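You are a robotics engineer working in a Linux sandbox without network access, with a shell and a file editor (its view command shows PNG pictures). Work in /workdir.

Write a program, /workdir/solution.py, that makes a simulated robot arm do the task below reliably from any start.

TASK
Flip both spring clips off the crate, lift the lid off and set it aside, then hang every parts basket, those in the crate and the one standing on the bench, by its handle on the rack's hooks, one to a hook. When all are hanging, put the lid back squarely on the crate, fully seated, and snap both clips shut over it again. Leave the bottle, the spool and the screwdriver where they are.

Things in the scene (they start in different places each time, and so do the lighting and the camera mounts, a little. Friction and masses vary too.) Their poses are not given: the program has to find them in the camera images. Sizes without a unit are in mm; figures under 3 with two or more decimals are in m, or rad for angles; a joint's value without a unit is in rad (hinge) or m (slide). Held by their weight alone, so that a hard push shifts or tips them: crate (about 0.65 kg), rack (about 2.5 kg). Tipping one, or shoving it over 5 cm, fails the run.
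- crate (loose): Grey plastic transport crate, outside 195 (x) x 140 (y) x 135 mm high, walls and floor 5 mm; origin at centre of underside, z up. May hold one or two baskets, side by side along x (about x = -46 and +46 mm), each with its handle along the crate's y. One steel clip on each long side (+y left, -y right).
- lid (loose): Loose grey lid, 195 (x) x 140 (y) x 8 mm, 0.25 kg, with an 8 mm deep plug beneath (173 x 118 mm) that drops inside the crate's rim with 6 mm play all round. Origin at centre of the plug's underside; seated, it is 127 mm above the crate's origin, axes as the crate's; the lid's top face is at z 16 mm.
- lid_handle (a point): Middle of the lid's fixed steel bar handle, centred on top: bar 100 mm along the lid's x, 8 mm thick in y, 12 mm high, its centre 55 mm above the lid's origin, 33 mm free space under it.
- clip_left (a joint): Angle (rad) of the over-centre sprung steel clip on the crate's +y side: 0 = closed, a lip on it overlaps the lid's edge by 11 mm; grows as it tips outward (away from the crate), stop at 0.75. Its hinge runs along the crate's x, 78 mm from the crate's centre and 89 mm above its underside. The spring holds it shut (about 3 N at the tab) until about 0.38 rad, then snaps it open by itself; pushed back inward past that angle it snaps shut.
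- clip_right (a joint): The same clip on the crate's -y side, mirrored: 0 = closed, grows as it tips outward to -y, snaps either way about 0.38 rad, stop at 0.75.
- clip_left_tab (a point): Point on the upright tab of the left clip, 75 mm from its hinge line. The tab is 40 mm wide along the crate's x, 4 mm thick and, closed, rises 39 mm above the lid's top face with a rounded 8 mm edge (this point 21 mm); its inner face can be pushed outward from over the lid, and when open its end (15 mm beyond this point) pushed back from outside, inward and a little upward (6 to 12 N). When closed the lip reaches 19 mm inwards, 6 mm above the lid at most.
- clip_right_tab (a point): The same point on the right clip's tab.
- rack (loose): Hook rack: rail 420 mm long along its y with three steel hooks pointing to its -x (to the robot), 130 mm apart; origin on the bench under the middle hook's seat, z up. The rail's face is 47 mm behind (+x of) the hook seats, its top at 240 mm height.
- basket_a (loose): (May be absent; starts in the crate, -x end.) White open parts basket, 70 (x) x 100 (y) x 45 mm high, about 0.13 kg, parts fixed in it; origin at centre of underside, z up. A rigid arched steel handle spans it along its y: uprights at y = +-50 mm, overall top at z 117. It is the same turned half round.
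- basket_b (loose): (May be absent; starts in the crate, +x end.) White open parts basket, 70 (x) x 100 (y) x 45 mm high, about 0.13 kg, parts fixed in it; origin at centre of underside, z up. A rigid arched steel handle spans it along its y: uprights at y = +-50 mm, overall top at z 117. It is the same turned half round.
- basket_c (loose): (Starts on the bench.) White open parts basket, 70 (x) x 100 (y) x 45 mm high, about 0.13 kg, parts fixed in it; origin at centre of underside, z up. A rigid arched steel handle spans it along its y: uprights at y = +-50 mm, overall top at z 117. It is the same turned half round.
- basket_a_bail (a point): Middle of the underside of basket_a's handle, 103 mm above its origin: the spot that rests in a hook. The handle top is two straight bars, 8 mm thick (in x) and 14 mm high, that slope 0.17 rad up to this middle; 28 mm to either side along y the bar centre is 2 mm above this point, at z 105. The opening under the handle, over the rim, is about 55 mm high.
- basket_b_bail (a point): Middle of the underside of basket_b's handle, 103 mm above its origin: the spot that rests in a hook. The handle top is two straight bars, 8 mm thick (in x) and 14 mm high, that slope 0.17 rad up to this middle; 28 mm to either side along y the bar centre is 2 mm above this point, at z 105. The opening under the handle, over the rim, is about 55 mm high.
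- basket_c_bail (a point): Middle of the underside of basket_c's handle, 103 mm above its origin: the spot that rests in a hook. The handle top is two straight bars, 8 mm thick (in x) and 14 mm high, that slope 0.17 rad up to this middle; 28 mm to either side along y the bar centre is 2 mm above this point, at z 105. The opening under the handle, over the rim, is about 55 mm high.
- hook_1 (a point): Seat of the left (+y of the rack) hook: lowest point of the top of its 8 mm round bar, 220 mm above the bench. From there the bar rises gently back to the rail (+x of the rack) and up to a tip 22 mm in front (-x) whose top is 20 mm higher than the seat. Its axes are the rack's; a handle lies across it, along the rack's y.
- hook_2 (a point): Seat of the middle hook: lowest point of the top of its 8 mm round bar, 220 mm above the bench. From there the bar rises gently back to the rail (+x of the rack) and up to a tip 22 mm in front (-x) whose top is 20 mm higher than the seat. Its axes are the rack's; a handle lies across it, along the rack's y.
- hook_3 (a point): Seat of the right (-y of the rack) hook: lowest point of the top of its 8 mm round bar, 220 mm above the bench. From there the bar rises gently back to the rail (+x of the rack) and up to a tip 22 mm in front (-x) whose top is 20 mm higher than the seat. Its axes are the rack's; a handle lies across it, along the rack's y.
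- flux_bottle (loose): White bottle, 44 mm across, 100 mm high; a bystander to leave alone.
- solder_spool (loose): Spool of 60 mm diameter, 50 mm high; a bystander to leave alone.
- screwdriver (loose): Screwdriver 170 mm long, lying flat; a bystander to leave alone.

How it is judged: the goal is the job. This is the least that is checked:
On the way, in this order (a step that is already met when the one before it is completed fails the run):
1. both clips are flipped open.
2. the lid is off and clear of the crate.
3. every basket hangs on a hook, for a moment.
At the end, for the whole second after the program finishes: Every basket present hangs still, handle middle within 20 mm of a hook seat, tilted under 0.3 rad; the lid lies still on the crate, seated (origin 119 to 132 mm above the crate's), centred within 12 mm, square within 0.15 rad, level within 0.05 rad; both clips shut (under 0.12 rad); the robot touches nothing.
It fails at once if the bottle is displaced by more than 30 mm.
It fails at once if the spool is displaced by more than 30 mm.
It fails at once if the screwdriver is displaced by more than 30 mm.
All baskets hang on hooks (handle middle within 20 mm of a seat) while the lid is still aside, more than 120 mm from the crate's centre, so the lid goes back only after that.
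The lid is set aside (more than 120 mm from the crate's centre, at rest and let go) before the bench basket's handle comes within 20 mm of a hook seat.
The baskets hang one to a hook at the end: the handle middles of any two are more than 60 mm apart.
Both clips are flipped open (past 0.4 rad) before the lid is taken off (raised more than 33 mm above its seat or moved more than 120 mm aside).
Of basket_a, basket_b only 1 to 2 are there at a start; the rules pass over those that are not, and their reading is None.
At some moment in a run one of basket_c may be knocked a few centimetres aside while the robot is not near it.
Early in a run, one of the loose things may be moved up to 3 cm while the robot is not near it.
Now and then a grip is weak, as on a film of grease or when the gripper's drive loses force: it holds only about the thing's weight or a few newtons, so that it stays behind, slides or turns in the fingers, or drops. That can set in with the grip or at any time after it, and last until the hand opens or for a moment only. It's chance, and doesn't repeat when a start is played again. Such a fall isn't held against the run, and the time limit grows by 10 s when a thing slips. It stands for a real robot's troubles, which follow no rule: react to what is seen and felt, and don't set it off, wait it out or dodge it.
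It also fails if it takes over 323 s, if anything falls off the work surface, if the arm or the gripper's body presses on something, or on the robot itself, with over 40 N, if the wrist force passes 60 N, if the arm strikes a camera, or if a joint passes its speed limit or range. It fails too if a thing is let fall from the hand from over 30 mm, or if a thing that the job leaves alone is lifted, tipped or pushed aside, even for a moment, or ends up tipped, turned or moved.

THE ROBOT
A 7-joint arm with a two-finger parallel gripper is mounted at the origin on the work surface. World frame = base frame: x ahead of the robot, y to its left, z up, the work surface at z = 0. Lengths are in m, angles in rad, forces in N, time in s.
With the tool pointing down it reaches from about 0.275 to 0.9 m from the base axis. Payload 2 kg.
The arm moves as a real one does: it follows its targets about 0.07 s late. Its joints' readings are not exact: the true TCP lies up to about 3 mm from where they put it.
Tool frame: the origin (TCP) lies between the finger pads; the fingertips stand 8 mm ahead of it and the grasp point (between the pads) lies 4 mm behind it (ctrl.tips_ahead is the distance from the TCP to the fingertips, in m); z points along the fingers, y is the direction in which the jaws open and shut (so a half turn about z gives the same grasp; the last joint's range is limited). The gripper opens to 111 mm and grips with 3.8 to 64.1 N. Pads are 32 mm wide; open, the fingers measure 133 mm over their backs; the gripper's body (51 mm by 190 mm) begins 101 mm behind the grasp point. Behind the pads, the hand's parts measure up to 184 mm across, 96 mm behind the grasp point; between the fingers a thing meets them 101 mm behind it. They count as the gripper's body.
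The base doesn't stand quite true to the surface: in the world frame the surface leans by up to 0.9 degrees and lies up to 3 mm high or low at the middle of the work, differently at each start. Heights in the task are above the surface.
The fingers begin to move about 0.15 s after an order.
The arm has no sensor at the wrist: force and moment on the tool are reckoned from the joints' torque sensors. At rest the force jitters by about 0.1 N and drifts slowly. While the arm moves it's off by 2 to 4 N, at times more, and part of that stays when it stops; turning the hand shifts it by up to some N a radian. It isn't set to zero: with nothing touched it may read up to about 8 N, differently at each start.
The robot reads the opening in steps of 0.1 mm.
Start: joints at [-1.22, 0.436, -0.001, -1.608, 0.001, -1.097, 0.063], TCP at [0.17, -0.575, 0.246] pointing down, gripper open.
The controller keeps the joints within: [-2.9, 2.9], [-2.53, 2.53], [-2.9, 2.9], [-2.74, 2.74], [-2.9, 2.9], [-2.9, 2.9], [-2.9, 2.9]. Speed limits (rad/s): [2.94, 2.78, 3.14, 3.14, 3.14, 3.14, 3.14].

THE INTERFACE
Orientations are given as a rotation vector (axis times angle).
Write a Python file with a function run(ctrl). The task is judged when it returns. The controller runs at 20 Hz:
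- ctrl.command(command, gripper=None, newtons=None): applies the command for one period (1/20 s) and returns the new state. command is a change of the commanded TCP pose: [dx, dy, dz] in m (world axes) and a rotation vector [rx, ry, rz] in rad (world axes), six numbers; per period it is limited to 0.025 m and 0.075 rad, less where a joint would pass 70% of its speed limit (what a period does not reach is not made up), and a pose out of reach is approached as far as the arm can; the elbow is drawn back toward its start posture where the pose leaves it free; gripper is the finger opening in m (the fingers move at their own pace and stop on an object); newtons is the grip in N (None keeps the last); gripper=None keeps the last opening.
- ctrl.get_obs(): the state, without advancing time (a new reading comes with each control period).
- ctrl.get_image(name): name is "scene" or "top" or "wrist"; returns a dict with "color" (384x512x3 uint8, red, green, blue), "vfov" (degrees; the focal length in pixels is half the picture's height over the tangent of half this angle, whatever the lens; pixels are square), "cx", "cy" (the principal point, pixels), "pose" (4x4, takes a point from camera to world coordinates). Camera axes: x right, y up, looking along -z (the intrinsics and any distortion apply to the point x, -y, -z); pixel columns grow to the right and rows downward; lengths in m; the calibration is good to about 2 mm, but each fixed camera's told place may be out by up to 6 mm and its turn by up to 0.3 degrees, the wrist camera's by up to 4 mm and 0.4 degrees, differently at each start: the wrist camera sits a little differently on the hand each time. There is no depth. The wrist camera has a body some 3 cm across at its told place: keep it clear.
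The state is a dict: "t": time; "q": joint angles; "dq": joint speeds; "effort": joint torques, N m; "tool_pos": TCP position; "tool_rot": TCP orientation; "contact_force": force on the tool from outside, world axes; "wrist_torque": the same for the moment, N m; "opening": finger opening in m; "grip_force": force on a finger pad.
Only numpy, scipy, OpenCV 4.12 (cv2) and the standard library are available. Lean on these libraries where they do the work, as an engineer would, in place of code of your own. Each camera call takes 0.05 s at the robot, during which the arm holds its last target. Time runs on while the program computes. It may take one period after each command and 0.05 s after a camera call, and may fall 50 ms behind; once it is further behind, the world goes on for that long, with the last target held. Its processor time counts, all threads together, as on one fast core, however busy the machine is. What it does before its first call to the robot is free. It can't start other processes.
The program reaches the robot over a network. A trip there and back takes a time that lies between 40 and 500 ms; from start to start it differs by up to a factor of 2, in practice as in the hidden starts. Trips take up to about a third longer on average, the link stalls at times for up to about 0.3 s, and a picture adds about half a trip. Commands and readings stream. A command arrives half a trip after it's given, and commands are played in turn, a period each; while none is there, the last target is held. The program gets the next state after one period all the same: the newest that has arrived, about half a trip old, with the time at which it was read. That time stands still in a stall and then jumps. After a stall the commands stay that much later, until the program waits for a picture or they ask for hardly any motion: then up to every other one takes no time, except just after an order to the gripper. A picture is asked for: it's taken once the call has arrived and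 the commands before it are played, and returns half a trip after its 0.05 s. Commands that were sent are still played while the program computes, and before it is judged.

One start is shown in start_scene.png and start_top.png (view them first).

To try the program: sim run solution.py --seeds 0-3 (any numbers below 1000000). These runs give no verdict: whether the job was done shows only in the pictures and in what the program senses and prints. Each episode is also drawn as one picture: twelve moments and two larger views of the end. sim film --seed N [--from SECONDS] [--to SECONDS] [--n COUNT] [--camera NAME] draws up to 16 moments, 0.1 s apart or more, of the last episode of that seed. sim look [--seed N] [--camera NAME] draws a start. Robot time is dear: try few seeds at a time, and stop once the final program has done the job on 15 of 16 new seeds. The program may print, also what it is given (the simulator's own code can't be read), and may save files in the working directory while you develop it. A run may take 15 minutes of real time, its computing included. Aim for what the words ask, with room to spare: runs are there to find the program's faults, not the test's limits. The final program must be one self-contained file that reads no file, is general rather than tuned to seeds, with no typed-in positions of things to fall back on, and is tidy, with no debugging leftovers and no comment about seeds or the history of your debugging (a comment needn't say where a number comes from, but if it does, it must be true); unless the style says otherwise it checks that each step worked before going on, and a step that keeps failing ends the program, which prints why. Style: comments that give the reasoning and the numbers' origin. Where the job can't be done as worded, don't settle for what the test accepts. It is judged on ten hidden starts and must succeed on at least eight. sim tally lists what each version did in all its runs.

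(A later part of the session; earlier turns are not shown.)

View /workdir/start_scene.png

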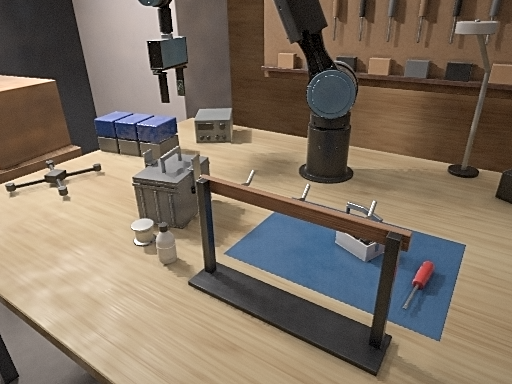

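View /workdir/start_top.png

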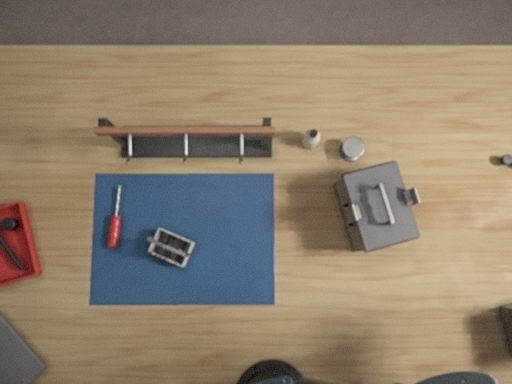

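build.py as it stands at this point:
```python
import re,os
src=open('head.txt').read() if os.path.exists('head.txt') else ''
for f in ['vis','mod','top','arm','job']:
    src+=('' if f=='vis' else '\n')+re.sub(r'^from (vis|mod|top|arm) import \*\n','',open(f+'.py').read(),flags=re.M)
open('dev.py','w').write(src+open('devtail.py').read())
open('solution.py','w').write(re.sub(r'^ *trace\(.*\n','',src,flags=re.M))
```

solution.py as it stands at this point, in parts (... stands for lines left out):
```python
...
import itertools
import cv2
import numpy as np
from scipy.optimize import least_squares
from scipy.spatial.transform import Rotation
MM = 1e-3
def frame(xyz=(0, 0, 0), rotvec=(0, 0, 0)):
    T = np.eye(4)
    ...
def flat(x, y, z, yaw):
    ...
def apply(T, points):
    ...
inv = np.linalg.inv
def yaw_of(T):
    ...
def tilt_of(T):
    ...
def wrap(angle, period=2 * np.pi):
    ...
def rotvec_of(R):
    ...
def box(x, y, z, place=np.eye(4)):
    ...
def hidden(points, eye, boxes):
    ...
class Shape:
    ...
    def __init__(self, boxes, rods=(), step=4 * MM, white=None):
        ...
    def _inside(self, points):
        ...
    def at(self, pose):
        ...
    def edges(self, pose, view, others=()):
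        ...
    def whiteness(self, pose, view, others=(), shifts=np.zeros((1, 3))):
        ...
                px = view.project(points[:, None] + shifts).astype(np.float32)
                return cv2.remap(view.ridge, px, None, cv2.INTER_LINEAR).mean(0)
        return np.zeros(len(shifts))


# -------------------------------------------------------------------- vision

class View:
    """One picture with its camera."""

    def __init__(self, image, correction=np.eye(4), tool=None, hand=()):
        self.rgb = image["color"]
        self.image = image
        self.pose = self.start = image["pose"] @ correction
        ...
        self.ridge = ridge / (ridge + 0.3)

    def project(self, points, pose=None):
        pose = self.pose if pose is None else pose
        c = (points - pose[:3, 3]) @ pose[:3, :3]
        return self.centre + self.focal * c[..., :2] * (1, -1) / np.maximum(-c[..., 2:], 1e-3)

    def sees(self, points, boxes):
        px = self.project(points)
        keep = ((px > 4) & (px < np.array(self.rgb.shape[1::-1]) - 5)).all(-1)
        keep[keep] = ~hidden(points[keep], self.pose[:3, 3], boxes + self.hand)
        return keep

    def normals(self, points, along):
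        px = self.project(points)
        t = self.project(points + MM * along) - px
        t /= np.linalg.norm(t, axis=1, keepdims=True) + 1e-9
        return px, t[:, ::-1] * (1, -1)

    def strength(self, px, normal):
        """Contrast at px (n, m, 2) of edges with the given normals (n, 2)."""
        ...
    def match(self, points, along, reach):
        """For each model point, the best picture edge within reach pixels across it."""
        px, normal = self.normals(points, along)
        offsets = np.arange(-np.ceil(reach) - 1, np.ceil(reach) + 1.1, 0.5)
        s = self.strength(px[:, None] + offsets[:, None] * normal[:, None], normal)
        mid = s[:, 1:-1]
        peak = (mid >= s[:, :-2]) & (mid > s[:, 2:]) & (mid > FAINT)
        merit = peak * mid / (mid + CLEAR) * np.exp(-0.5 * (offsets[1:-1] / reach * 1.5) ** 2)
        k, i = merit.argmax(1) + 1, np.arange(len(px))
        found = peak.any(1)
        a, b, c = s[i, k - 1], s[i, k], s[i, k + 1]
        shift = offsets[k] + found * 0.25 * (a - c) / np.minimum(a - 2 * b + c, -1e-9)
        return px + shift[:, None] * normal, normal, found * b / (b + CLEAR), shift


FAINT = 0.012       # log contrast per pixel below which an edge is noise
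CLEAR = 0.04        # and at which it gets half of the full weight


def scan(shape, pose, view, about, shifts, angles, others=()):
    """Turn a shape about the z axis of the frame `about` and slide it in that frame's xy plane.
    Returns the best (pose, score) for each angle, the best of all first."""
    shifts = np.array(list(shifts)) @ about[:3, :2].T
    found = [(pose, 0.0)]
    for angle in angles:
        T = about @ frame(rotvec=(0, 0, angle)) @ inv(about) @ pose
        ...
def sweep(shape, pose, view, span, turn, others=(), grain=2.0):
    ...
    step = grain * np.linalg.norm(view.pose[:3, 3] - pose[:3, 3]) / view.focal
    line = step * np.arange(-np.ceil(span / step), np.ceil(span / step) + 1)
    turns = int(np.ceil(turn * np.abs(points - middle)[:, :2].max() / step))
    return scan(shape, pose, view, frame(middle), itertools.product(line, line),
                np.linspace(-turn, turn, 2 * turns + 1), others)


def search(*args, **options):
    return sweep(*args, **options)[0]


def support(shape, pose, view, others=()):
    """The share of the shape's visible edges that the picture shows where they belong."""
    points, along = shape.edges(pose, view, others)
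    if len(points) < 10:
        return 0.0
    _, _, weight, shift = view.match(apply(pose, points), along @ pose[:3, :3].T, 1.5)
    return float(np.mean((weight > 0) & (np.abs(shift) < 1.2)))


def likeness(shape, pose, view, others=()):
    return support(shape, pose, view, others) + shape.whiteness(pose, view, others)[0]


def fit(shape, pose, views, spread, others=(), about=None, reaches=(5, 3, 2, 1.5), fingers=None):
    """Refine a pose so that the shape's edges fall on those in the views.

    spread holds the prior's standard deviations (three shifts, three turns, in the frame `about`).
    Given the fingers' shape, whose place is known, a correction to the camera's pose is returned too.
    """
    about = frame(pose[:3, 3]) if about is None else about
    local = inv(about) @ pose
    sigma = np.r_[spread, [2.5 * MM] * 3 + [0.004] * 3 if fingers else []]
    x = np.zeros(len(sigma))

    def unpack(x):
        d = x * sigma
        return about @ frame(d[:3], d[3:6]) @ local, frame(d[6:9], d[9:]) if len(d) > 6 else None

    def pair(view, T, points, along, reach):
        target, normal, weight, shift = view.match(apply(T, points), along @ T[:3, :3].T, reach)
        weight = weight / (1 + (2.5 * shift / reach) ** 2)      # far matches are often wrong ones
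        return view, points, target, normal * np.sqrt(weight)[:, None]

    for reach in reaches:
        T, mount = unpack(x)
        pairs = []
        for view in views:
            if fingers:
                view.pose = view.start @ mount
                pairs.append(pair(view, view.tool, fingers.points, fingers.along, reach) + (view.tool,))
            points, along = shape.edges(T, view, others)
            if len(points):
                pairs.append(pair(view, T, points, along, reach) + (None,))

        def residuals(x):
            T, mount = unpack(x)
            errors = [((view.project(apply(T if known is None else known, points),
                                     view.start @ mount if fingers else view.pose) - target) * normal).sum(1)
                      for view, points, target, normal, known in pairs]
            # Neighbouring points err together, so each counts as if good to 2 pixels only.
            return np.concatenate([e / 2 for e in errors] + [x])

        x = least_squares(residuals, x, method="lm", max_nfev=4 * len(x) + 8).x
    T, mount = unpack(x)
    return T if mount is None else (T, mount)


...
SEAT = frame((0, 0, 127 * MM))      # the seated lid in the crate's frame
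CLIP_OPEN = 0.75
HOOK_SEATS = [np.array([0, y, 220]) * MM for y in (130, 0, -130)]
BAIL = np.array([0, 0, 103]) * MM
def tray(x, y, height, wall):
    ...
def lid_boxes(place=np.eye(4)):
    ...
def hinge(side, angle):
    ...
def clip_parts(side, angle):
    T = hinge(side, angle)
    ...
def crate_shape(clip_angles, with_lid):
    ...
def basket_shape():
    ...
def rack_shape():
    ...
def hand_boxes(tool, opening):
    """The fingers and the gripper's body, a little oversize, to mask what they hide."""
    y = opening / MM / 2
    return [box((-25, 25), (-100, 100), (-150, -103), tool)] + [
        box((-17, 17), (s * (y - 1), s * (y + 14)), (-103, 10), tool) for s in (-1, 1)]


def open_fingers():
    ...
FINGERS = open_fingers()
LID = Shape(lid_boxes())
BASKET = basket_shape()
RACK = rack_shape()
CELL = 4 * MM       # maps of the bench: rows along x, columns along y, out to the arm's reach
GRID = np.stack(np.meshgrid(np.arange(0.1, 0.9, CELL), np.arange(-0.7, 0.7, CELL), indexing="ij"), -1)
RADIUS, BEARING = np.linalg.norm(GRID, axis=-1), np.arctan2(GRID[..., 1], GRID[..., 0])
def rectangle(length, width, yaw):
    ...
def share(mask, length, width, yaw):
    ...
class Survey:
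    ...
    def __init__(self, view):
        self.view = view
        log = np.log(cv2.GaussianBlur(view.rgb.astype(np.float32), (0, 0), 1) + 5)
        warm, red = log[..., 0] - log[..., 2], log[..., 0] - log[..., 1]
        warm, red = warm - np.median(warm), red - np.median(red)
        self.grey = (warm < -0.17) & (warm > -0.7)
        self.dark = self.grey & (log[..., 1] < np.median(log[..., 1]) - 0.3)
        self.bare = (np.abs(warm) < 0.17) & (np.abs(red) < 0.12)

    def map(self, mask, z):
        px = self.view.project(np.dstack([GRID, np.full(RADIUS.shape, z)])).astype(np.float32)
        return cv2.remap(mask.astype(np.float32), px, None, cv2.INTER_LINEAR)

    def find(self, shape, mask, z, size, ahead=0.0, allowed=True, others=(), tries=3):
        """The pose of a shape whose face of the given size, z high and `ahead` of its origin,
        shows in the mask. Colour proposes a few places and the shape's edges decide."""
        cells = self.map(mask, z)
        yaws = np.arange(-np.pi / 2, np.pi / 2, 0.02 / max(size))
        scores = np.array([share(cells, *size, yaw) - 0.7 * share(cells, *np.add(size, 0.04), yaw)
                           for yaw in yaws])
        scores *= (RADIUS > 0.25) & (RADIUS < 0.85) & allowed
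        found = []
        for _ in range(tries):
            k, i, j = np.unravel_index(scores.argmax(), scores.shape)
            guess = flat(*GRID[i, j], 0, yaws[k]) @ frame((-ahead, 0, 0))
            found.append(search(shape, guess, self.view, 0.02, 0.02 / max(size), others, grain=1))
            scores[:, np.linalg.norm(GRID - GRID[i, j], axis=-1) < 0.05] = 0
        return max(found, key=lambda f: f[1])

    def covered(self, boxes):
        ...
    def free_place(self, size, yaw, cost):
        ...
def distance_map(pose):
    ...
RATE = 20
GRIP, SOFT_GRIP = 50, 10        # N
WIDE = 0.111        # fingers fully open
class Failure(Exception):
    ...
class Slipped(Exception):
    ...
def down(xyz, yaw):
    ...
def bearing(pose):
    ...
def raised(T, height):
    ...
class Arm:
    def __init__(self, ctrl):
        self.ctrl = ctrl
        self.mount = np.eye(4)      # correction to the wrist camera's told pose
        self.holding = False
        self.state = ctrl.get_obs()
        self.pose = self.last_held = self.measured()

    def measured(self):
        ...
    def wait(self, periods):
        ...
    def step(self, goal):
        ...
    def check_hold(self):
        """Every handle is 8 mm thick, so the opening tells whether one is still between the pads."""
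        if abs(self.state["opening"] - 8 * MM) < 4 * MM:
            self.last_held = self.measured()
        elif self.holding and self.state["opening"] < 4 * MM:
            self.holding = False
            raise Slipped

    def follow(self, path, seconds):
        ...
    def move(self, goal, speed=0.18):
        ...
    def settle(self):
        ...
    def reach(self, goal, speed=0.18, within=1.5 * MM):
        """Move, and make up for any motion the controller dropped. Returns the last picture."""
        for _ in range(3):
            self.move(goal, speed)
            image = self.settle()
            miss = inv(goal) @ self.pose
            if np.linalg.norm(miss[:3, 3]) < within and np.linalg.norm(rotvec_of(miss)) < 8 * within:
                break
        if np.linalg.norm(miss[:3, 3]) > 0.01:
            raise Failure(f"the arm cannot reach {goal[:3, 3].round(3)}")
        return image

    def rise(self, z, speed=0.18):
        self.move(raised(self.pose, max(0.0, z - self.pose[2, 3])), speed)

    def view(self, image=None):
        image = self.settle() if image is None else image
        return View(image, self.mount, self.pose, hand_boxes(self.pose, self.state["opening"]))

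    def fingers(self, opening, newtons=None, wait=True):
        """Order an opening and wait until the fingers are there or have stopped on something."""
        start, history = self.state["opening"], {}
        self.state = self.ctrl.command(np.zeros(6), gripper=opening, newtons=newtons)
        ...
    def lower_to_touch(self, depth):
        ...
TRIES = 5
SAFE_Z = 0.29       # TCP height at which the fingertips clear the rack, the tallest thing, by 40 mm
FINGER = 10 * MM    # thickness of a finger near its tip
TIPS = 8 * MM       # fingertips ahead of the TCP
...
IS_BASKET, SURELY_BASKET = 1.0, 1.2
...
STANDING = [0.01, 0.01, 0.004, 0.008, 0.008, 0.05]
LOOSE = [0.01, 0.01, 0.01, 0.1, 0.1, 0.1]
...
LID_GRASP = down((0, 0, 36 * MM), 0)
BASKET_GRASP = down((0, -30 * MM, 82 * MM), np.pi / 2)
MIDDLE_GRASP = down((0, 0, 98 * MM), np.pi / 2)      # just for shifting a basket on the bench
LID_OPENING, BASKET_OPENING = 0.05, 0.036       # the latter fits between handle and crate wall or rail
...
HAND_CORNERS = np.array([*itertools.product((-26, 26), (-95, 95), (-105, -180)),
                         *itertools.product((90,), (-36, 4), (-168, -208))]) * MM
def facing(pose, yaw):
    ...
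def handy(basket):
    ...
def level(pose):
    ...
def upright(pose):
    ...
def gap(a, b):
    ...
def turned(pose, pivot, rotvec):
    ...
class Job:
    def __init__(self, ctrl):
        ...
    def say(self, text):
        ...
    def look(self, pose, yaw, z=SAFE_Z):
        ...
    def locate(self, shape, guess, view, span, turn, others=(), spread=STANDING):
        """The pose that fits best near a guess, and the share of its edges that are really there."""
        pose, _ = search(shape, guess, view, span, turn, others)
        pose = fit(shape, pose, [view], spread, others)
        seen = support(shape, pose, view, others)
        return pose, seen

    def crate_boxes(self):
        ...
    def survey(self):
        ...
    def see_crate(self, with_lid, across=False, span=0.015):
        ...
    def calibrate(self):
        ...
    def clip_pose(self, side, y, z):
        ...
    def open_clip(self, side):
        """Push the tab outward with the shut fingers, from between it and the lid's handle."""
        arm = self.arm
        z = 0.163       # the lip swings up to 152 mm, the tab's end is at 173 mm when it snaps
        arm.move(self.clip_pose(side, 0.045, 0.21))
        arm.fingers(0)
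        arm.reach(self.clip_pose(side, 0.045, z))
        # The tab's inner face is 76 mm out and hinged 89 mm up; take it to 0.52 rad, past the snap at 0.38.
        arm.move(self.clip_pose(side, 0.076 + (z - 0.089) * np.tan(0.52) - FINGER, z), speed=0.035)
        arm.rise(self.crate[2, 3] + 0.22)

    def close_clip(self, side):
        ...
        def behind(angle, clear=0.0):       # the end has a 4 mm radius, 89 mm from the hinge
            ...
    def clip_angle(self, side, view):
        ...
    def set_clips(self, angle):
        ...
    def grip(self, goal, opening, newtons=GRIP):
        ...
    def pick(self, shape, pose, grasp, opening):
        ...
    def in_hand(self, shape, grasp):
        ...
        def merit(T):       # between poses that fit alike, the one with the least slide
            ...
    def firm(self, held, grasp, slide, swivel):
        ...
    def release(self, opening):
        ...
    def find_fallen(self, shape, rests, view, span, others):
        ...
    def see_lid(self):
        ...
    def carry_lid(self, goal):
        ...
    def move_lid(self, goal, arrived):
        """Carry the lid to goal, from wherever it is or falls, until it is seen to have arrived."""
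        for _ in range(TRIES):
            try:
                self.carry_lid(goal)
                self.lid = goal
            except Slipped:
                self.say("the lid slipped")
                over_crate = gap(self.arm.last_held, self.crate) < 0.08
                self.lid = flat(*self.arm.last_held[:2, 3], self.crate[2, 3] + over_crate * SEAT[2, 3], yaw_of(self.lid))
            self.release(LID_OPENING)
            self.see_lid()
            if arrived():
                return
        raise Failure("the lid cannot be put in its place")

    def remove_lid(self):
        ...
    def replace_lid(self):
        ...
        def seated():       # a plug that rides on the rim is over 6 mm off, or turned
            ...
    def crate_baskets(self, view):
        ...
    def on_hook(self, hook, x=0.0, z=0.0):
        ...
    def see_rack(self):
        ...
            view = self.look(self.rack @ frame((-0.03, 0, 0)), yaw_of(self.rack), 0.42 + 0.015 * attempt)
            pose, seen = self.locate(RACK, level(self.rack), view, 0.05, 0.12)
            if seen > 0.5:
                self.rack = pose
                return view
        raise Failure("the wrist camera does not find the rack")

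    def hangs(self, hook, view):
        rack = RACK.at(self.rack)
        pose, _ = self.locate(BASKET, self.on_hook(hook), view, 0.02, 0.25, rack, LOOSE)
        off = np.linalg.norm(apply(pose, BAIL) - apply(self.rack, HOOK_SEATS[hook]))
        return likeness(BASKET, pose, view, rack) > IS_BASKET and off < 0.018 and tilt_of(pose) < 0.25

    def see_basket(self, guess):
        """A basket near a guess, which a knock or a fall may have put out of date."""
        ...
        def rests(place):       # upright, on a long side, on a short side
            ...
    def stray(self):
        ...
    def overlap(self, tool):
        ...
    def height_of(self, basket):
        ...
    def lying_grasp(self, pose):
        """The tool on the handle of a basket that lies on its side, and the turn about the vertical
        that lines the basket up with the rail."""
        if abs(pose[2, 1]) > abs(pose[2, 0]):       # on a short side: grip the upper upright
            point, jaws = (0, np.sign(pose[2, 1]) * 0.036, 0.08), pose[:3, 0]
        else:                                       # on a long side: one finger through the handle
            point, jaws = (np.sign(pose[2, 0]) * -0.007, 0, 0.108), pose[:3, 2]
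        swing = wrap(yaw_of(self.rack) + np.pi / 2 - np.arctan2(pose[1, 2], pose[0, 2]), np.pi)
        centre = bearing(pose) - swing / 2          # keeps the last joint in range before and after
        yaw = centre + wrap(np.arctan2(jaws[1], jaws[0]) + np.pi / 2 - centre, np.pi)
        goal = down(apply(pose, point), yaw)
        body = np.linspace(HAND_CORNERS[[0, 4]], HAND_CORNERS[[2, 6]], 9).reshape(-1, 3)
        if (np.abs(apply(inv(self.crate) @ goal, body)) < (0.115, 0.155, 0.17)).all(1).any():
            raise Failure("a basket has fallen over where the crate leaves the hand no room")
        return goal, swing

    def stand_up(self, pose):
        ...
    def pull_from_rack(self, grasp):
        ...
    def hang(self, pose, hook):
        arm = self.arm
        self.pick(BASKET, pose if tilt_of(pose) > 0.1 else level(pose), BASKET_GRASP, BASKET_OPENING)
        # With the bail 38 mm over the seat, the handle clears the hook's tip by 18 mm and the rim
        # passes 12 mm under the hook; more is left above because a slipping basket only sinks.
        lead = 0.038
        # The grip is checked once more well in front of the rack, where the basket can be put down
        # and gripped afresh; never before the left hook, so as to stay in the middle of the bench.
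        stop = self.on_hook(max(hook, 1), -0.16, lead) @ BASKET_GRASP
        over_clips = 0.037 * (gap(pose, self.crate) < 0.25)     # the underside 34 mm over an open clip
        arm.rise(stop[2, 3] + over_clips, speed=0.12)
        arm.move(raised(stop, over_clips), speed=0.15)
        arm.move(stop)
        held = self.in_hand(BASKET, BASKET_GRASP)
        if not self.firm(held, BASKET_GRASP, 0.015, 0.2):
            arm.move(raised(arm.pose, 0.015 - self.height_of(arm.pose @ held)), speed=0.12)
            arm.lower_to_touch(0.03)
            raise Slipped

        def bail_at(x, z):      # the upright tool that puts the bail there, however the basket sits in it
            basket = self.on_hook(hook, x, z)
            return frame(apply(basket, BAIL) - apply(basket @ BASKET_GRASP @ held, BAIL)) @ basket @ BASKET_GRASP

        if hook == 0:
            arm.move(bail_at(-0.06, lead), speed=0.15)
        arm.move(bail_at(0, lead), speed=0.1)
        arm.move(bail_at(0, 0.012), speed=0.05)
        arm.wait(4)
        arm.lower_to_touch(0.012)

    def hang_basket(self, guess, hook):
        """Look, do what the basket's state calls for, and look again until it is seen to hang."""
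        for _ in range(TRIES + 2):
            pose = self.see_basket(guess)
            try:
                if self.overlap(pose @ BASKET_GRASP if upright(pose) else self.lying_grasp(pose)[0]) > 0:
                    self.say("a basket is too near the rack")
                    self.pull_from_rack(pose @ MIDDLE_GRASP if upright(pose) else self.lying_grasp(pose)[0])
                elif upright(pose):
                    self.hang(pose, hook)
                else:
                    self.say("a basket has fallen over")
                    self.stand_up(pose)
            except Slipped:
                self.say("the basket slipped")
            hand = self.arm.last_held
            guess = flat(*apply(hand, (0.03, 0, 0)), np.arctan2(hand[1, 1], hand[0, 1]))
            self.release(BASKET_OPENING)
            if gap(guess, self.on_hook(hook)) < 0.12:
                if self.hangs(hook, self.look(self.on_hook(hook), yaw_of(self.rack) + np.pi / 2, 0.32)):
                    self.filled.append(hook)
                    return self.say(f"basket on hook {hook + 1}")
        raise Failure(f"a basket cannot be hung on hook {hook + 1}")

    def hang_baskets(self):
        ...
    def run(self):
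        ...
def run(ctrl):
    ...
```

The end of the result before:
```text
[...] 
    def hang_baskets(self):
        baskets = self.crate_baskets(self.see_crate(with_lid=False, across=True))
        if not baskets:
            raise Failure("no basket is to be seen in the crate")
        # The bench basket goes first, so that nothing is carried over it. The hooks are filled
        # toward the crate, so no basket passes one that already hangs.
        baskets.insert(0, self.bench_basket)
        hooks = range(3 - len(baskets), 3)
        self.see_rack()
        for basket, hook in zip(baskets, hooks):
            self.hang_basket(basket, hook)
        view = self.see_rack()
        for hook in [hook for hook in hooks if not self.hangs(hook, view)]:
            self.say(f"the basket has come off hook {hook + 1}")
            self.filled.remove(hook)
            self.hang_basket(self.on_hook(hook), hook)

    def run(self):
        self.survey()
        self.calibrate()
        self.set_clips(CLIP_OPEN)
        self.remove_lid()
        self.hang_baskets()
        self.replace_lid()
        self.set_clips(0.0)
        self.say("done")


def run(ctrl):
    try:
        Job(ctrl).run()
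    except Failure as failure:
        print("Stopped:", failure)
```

```bash
cd /workdir; python3 - <<'E'
def sub(fn,*pairs):
    s=open(fn).read()
    for a,b in pairs:
        assert a in s,(fn,a)
        s=s.replace(a,b)
    open(fn,'w').write(s)
C='''FAINT = 0.012       # log contrast per pixel below which an edge is noise
CLEAR = 0.04        # and at which it gets half of the full weight


'''
sub('vis.py',(C,''),('class View:',C+'class View:'),('self.log','log'),
('def search(*args, **options):\n','def search(*args, **options):\n    """The best (pose, score) of a sweep."""\n'),
('def likeness(shape, pose, view, others=()):\n','def likeness(shape, pose, view, others=()):\n    """Edges and white faces together: a basket\'s white rim tells its true place from near misses."""\n'),
('    def sees(self, points, boxes):\n','    def sees(self, points, boxes):\n        """Which points are in the picture and hidden neither by the boxes nor by the hand."""\n'),
('    def normals(self, points, along):\n','    def normals(self, points, along):\n        """The pixels of edge points, and the directions across their edges in the picture."""\n'),
('''within reach pixels across it."""''','''within reach pixels across it:
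        its pixel, its normal, its weight (0 if there is none) and its distance."""'''),
('''    Given the fingers' shape''','''    Edges are matched anew for each of the reaches (pixels), from coarse to fine.
    Given the fingers' shape'''),
('    sigma = np.r_[spread,','    # The camera\'s told pose may be out by up to 4 mm and 0.007 rad.\n    sigma = np.r_[spread,'),
('        return about @ frame(d[:3], d[3:6]) @ local, frame(d[6:9], d[9:]) if len(d) > 6 else None','        return about @ frame(d[:3], d[3:6]) @ local, (frame(d[6:9], d[9:]) if fingers else None)'))
sub('mod.py',("The fingers and the gripper's body, a little oversize, to mask what they hide.","The gripper's body and the fingers, roughly, to mask what they hide."))
sub('top.py',('allowed=True, others=(), tries=3','allowed=True, tries=3'),('max(size), others, grain=1','max(size), grain=1'),
('        self.grey = (warm','        # Grey is less warm than the wooden bench, and warmer than the blue mat.\n        self.grey = (warm'),
('        scores = np.array([share','        # Best where the face is filled and its surround is not.\n        scores = np.array([share'))
sub('arm.py',(' Returns the last picture."""','"""'),('            image = self.settle()\n            miss','            self.settle()\n            miss'),
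('''.round(3)}")
        return image
''','''.round(3)}")
'''),('''    def view(self, image=None):
        image = self.settle() if image is None else image
''','''    def view(self):
        image = self.settle()
'''),('        self.holding = False\n        self.state = ctrl.get_obs()\n','        self.holding = False\n        self.state = ctrl.get_obs()\n        # The commanded pose, and where the tool last was with a handle in its pads.\n'))
sub('job.py',("is at 173 mm when","is at 175 mm when"),
('''                over_crate = gap(self.arm.last_held, self.crate) < 0.08
                self.lid = flat(*self.arm.last_held[:2, 3], self.crate[2, 3] + over_crate * SEAT[2, 3], yaw_of(self.lid))
''','''                hand = self.arm.last_held
                z = self.crate[2, 3] + SEAT[2, 3] * (gap(hand, self.crate) < 0.08)
                self.lid = flat(*hand[:2, 3], z, yaw_of(self.lid))
'''),
("and gripped afresh; never before the left hook, so as to stay in the middle of the bench.","and gripped afresh. The left hook shares the middle one's stop, away from the bench's side."),
("        body = np.linspace(HAND_CORNERS","        # The underside of the gripper's body must miss the crate with its open clips.\n        body = np.linspace(HAND_CORNERS"),
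("        if hook == 0:\n","        if hook == 0:       # line up first, to enter the hook straight\n"),
("            hand = self.arm.last_held\n            guess =","            hand = self.arm.last_held       # the basket is near where the bail last was, its x along the jaws\n            guess ="),
("    def hangs(self, hook, view):\n",'    def hangs(self, hook, view):\n        """Whether a basket is seen on a hook, inside the task\'s 20 mm and 0.3 rad."""\n'),
("        pose, _ = search(shape, guess, view, span, turn, others)\n","        pose, _ = search(shape, guess, view, span, turn, others)\n"))
E
python3 build.py; awk 'length>120' solution.py; grep -n -i -E 'trace|seed|debug' solution.py; md5sum solution.py; sim run solution.py --seeds 100-107 | grep -v -e drawn
```

```text
7b7e0a92c80968f2367c917ca72ea90b  solution.py
seed 100: ran (140.33 s, 10.43 s of it while the program computed)
  peaks (forces smoothed over 0.04 s; joint_speed as a share of its limit): {'wrist_N': 15.94, 'joint_speed': 0.49}
  printed:
      24.6 s  clips open
      41.8 s  lid set aside
      71.1 s  basket on hook 2
      93.6 s  basket on hook 3
     122.9 s  lid seated
     138.7 s  clips shut
     138.7 s  done
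seed 101: ran (139.09 s, 9.8 s of it while the program computed)
  peaks (forces smoothed over 0.04 s; joint_speed as a share of its limit): {'wrist_N': 16.41, 'joint_speed': 0.54}
  printed:
      24.9 s  clips open
      41.9 s  lid set aside
      71.0 s  basket on hook 2
      92.9 s  basket on hook 3
     121.7 s  lid seated
     137.5 s  clips shut
     137.5 s  done
seed 102: ran (146.88 s, 10.66 s of it while the program computed)
  peaks (forces smoothed over 0.04 s; joint_speed as a share of its limit): {'wrist_N': 16.27, 'joint_speed': 0.54}
  printed:
      24.3 s  clips open
      41.3 s  lid set aside
      69.9 s  basket on hook 2
      79.7 s  the basket slipped
     101.5 s  basket on hook 3
     129.8 s  lid seated
     145.3 s  clips shut
     145.3 s  done
seed 103: ran (161.67 s, 11.38 s of it while the program computed)
  peaks (forces smoothed over 0.04 s; joint_speed as a share of its limit): {'wrist_N': 17.65, 'joint_speed': 0.55}
  printed:
      25.1 s  clips open
      41.8 s  lid set aside
      72.2 s  basket on hook 1
      95.3 s  basket on hook 2
     116.4 s  basket on hook 3
     144.5 s  lid seated
     160.1 s  clips shut
     160.1 s  done
seed 104: ran (157.94 s, 11.22 s of it while the program computed)
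  peaks (forces smoothed over 0.04 s; joint_speed as a share of its limit): {'wrist_N': 14.9, 'joint_speed': 0.54}
  printed:
      23.9 s  clips open
      40.7 s  lid set aside
      69.7 s  basket on hook 1
      92.2 s  basket on hook 2
     113.0 s  basket on hook 3
     140.7 s  lid seated
     156.4 s  clips shut
     156.4 s  done
seed 105: ran (173.56 s, 11.78 s of it while the program computed)
  peaks (forces smoothed over 0.04 s; joint_speed as a share of its limit): {'wrist_N': 16.05, 'joint_speed': 0.54}
  printed:
      24.7 s  clips open
      41.8 s  lid set aside
      72.3 s  basket on hook 1
      82.5 s  the basket slipped
     105.8 s  basket on hook 2
     127.4 s  basket on hook 3
     156.2 s  lid seated
     172.0 s  clips shut
     172.0 s  done
seed 106: ran (166.71 s, 11.32 s of it while the program computed)
  peaks (forces smoothed over 0.04 s; joint_speed as a share of its limit): {'wrist_N': 15.03, 'joint_speed': 0.55}
  printed:
      25.0 s  clips open
      43.1 s  lid set aside
      73.2 s  basket on hook 1
      97.3 s  basket on hook 2
     119.7 s  basket on hook 3
     149.2 s  lid seated
     165.1 s  clips shut
     165.1 s  done
seed 107: ran (143.03 s, 10.68 s of it while the program computed)
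  peaks (forces smoothed over 0.04 s; joint_speed as a share of its limit): {'wrist_N': 15.45, 'joint_speed': 0.54}
  printed:
      25.4 s  clips open
      43.0 s  lid set aside
      73.7 s  basket on hook 2
      96.2 s  basket on hook 3
     125.5 s  lid seated
     141.4 s  clips shut
     141.4 s  done
8 run
```

```bash
cd /workdir; sim run solution.py --seeds 108-115 | grep -v -e drawn -e 'clips open' -e 'aside' -e 'lid seated' -e 'clips shut' -e printed; sim tally solution.py | tail -3; python3 - <<'E'
import glob,os,cv2,numpy as np
I=[]
for s in range(100,116):
    im=cv2.imread(max(glob.glob(f'pics/film_*_{s}.png'),key=os.path.getmtime))[675:]
    t=np.hstack([cv2.resize(im[:380,130:500],(292,300)),im[90:390,680:1130]]);cv2.putText(t,str(s),(5,22),0,.8,(0,255,255),2);I.append(t)
for k in (0,1): cv2.imwrite(f'end{k}.png',np.vstack([np.hstack(I[i:i+2]) for i in range(8*k,8*k+8,2)]))
E
```

View /workdir/end0.png

View /workdir/end1.png

```text
seed 108: ran (141.59 s, 9.95 s of it while the program computed)
  peaks (forces smoothed over 0.04 s; joint_speed as a share of its limit): {'wrist_N': 14.61, 'joint_speed': 0.52}
      72.3 s  basket on hook 2
      94.4 s  basket on hook 3
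     140.0 s  done
seed 109: ran (137.0 s, 9.82 s of it while the program computed)
  peaks (forces smoothed over 0.04 s; joint_speed as a share of its limit): {'wrist_N': 15.71, 'joint_speed': 0.54}
      70.0 s  basket on hook 2
      91.1 s  basket on hook 3
     135.4 s  done
seed 110: ran (138.06 s, 10.13 s of it while the program computed)
  peaks (forces smoothed over 0.04 s; joint_speed as a share of its limit): {'wrist_N': 15.82, 'joint_speed': 0.53}
      70.2 s  basket on hook 2
      92.0 s  basket on hook 3
     136.5 s  done
seed 111: ran (144.49 s, 10.36 s of it while the program computed)
  peaks (forces smoothed over 0.04 s; joint_speed as a share of its limit): {'wrist_N': 18.25, 'joint_speed': 0.54}
      67.9 s  basket on hook 2
      77.5 s  the basket slipped
      99.3 s  basket on hook 3
     142.9 s  done
seed 112: ran (157.48 s, 11.64 s of it while the program computed)
  peaks (forces smoothed over 0.04 s; joint_speed as a share of its limit): {'wrist_N': 19.11, 'joint_speed': 0.5}
      70.0 s  basket on hook 1
      92.2 s  basket on hook 2
     112.7 s  basket on hook 3
     155.9 s  done
seed 113: ran (141.6 s, 10.32 s of it while the program computed)
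  peaks (forces smoothed over 0.04 s; joint_speed as a share of its limit): {'wrist_N': 16.13, 'joint_speed': 0.55}
      72.8 s  basket on hook 2
      94.6 s  basket on hook 3
     140.0 s  done
seed 114: ran (148.17 s, 10.76 s of it while the program computed)
  peaks (forces smoothed over 0.04 s; joint_speed as a share of its limit): {'wrist_N': 14.87, 'joint_speed': 0.55}
      69.8 s  basket on hook 2
      79.5 s  the basket slipped
     101.9 s  basket on hook 3
     146.6 s  done
seed 115: ran (148.82 s, 10.44 s of it while the program computed)
  peaks (forces smoothed over 0.04 s; joint_speed as a share of its limit): {'wrist_N': 17.68, 'joint_speed': 0.54}
      71.2 s  basket on hook 2
      81.0 s  the basket slipped
     103.2 s  basket on hook 3
     147.2 s  done
8 run
version 14, dev_i17.py: 1 runs, on seeds 17; peak wrist force 8 N, highest fall 70 mm, largest shift of a thing to be left alone 0 mm
version 15, dev_i9.py: 1 runs, on seeds 9; peak wrist force 15 N, highest fall 60 mm, largest shift of a thing to be left alone 0 mm
version 16, solution.py as it stands: 16 runs, on seeds 100-115; peak wrist force 19 N, highest fall 0 mm, largest shift of a thing to be left alone 0 mm
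```

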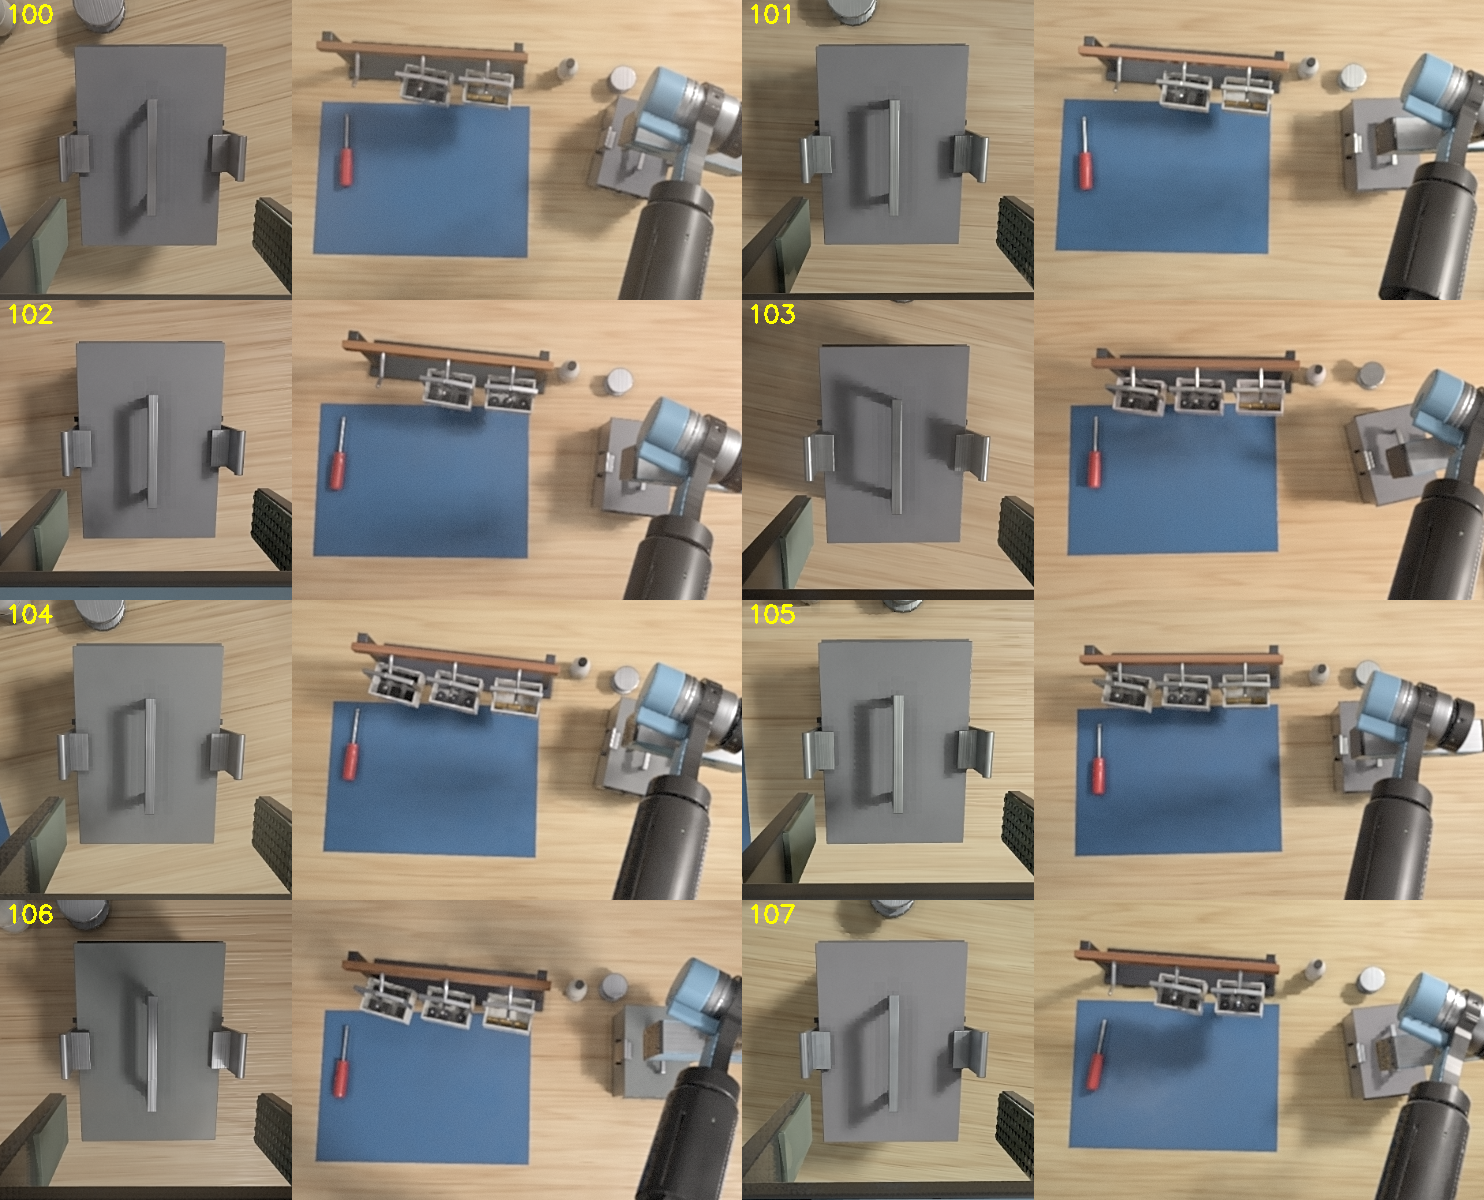

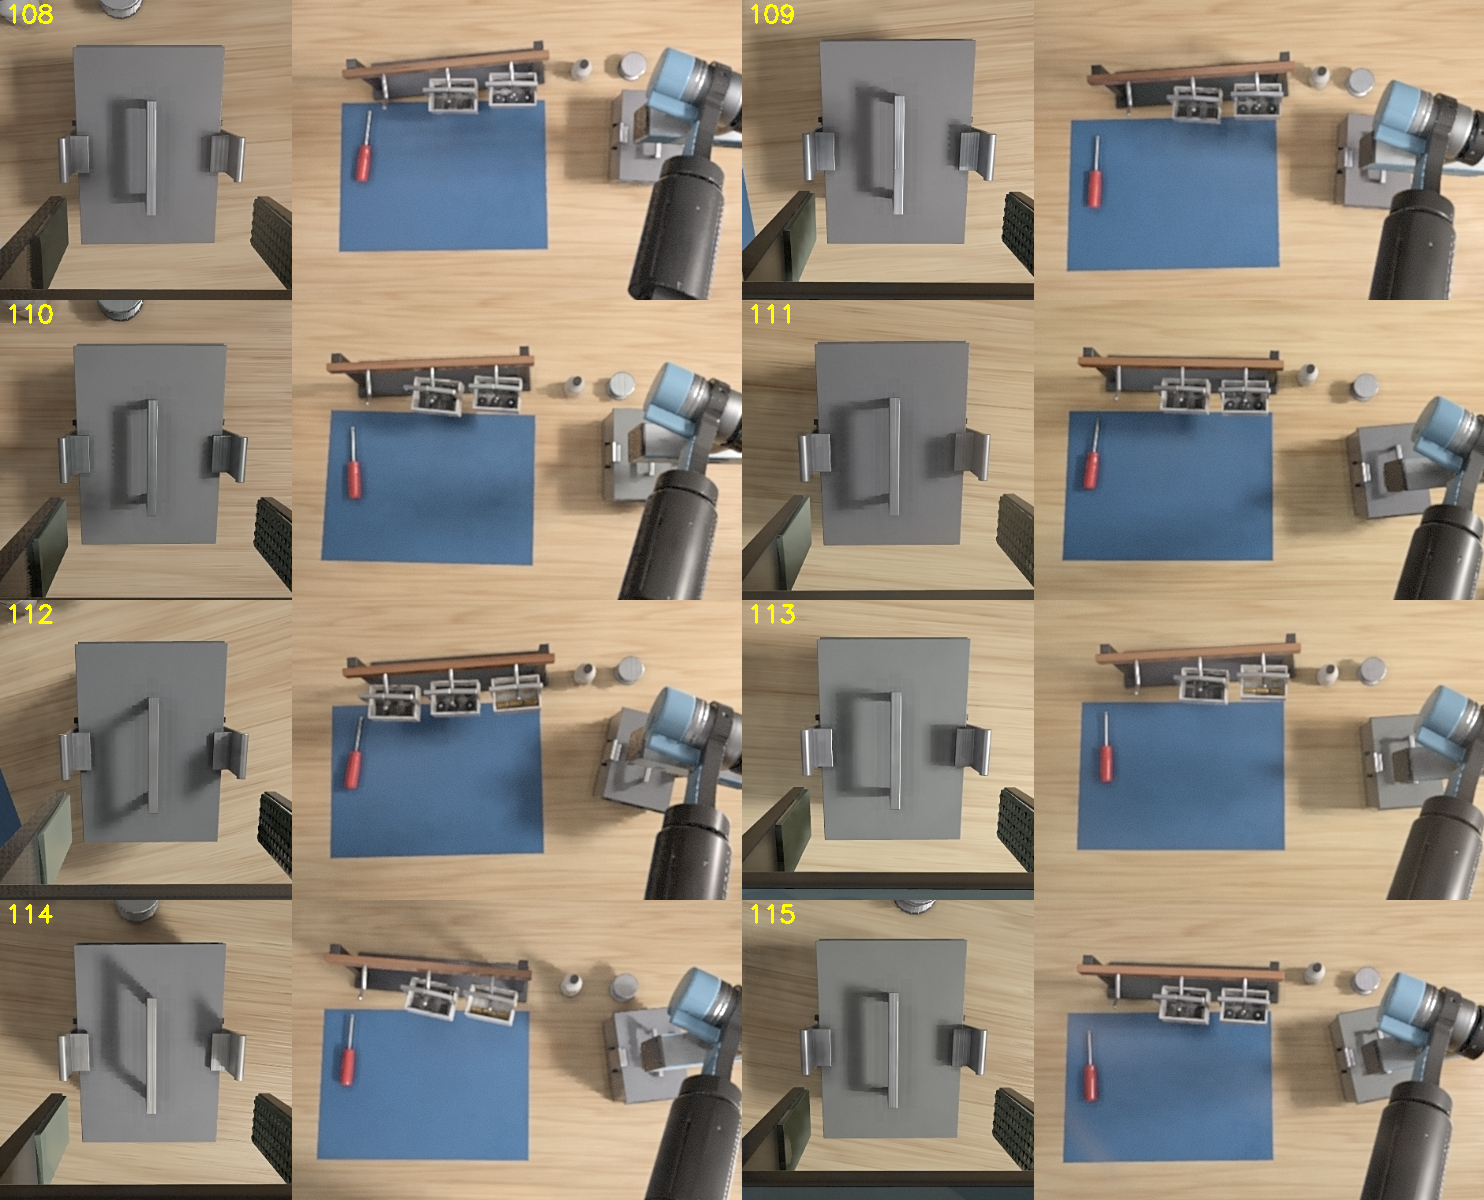

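```bash
cd /workdir; python3 - <<'E'
import subprocess,cv2,numpy as np
T={100:93,101:92,102:101,107:96,108:94,109:91,110:92,111:99,113:94,114:101,115:103};I=[]
def film(*a): return cv2.imread(subprocess.run(['sim','film',*map(str,a)],capture_output=True,text=True).stdout.split()[-1])
for s,t in T.items():
    im=film('--seed',s,'--from',t-.5,'--to',t,'--n',1,'--camera','top');h,w=im.shape[:2]
    if w>1.5*h: im=im[:,:h*4//3]
    im=cv2.resize(im,(512,384))[110:310,290:490];im=cv2.resize(im,(300,300));cv2.putText(im,str(s),(5,22),0,.8,(0,255,255),2);I.append(im)
I.append(I[0]*0);top=np.vstack([np.hstack(I[i:i+4]) for i in (0,4,8)])
b=film('--seed',112,'--from',156.2,'--to',157.2,'--n',4,'--camera','scene');b=cv2.resize(b,(1200,b.shape[0]*1200//b.shape[1]))
cv2.imwrite('m.png',np.vstack([top,b]))
E
md5sum solution.py
```

View /workdir/m.png

```text
7b7e0a92c80968f2367c917ca72ea90b  solution.py
```

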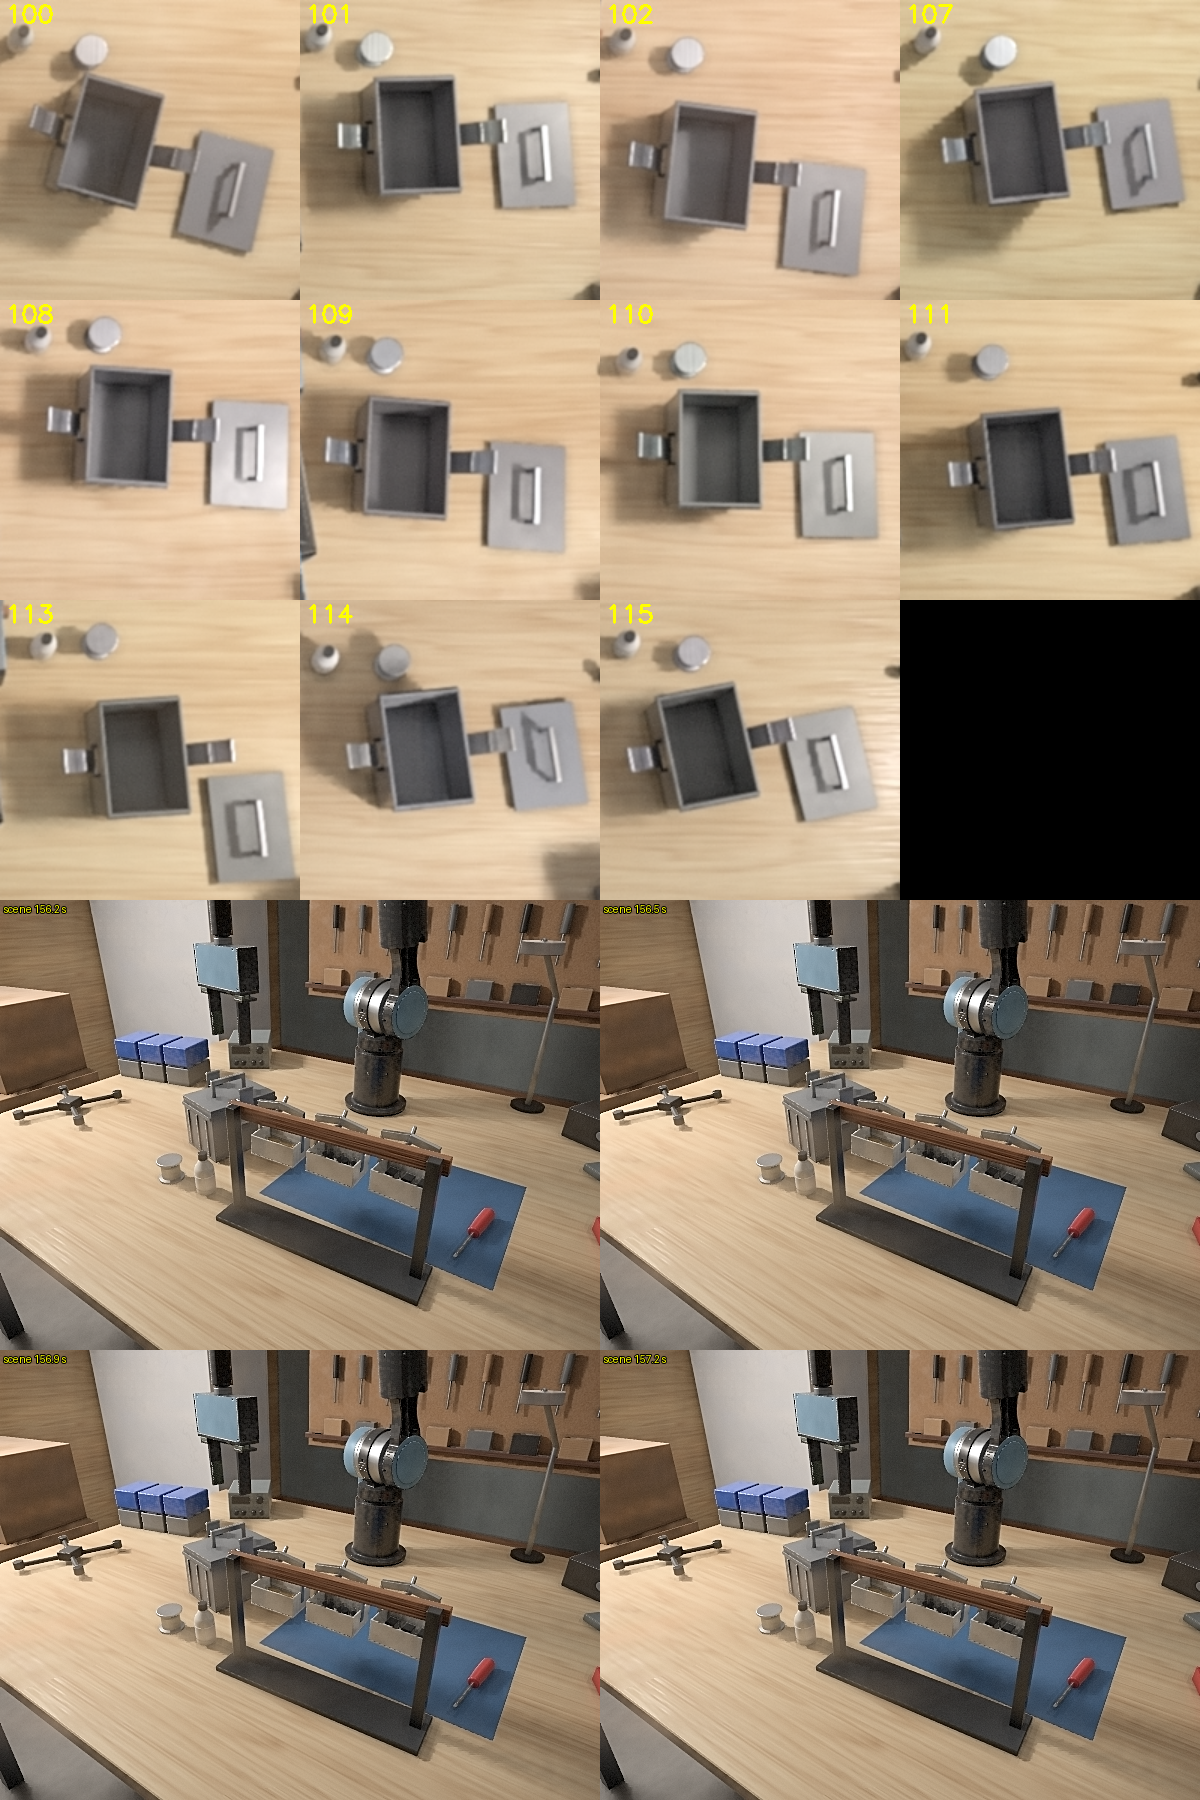

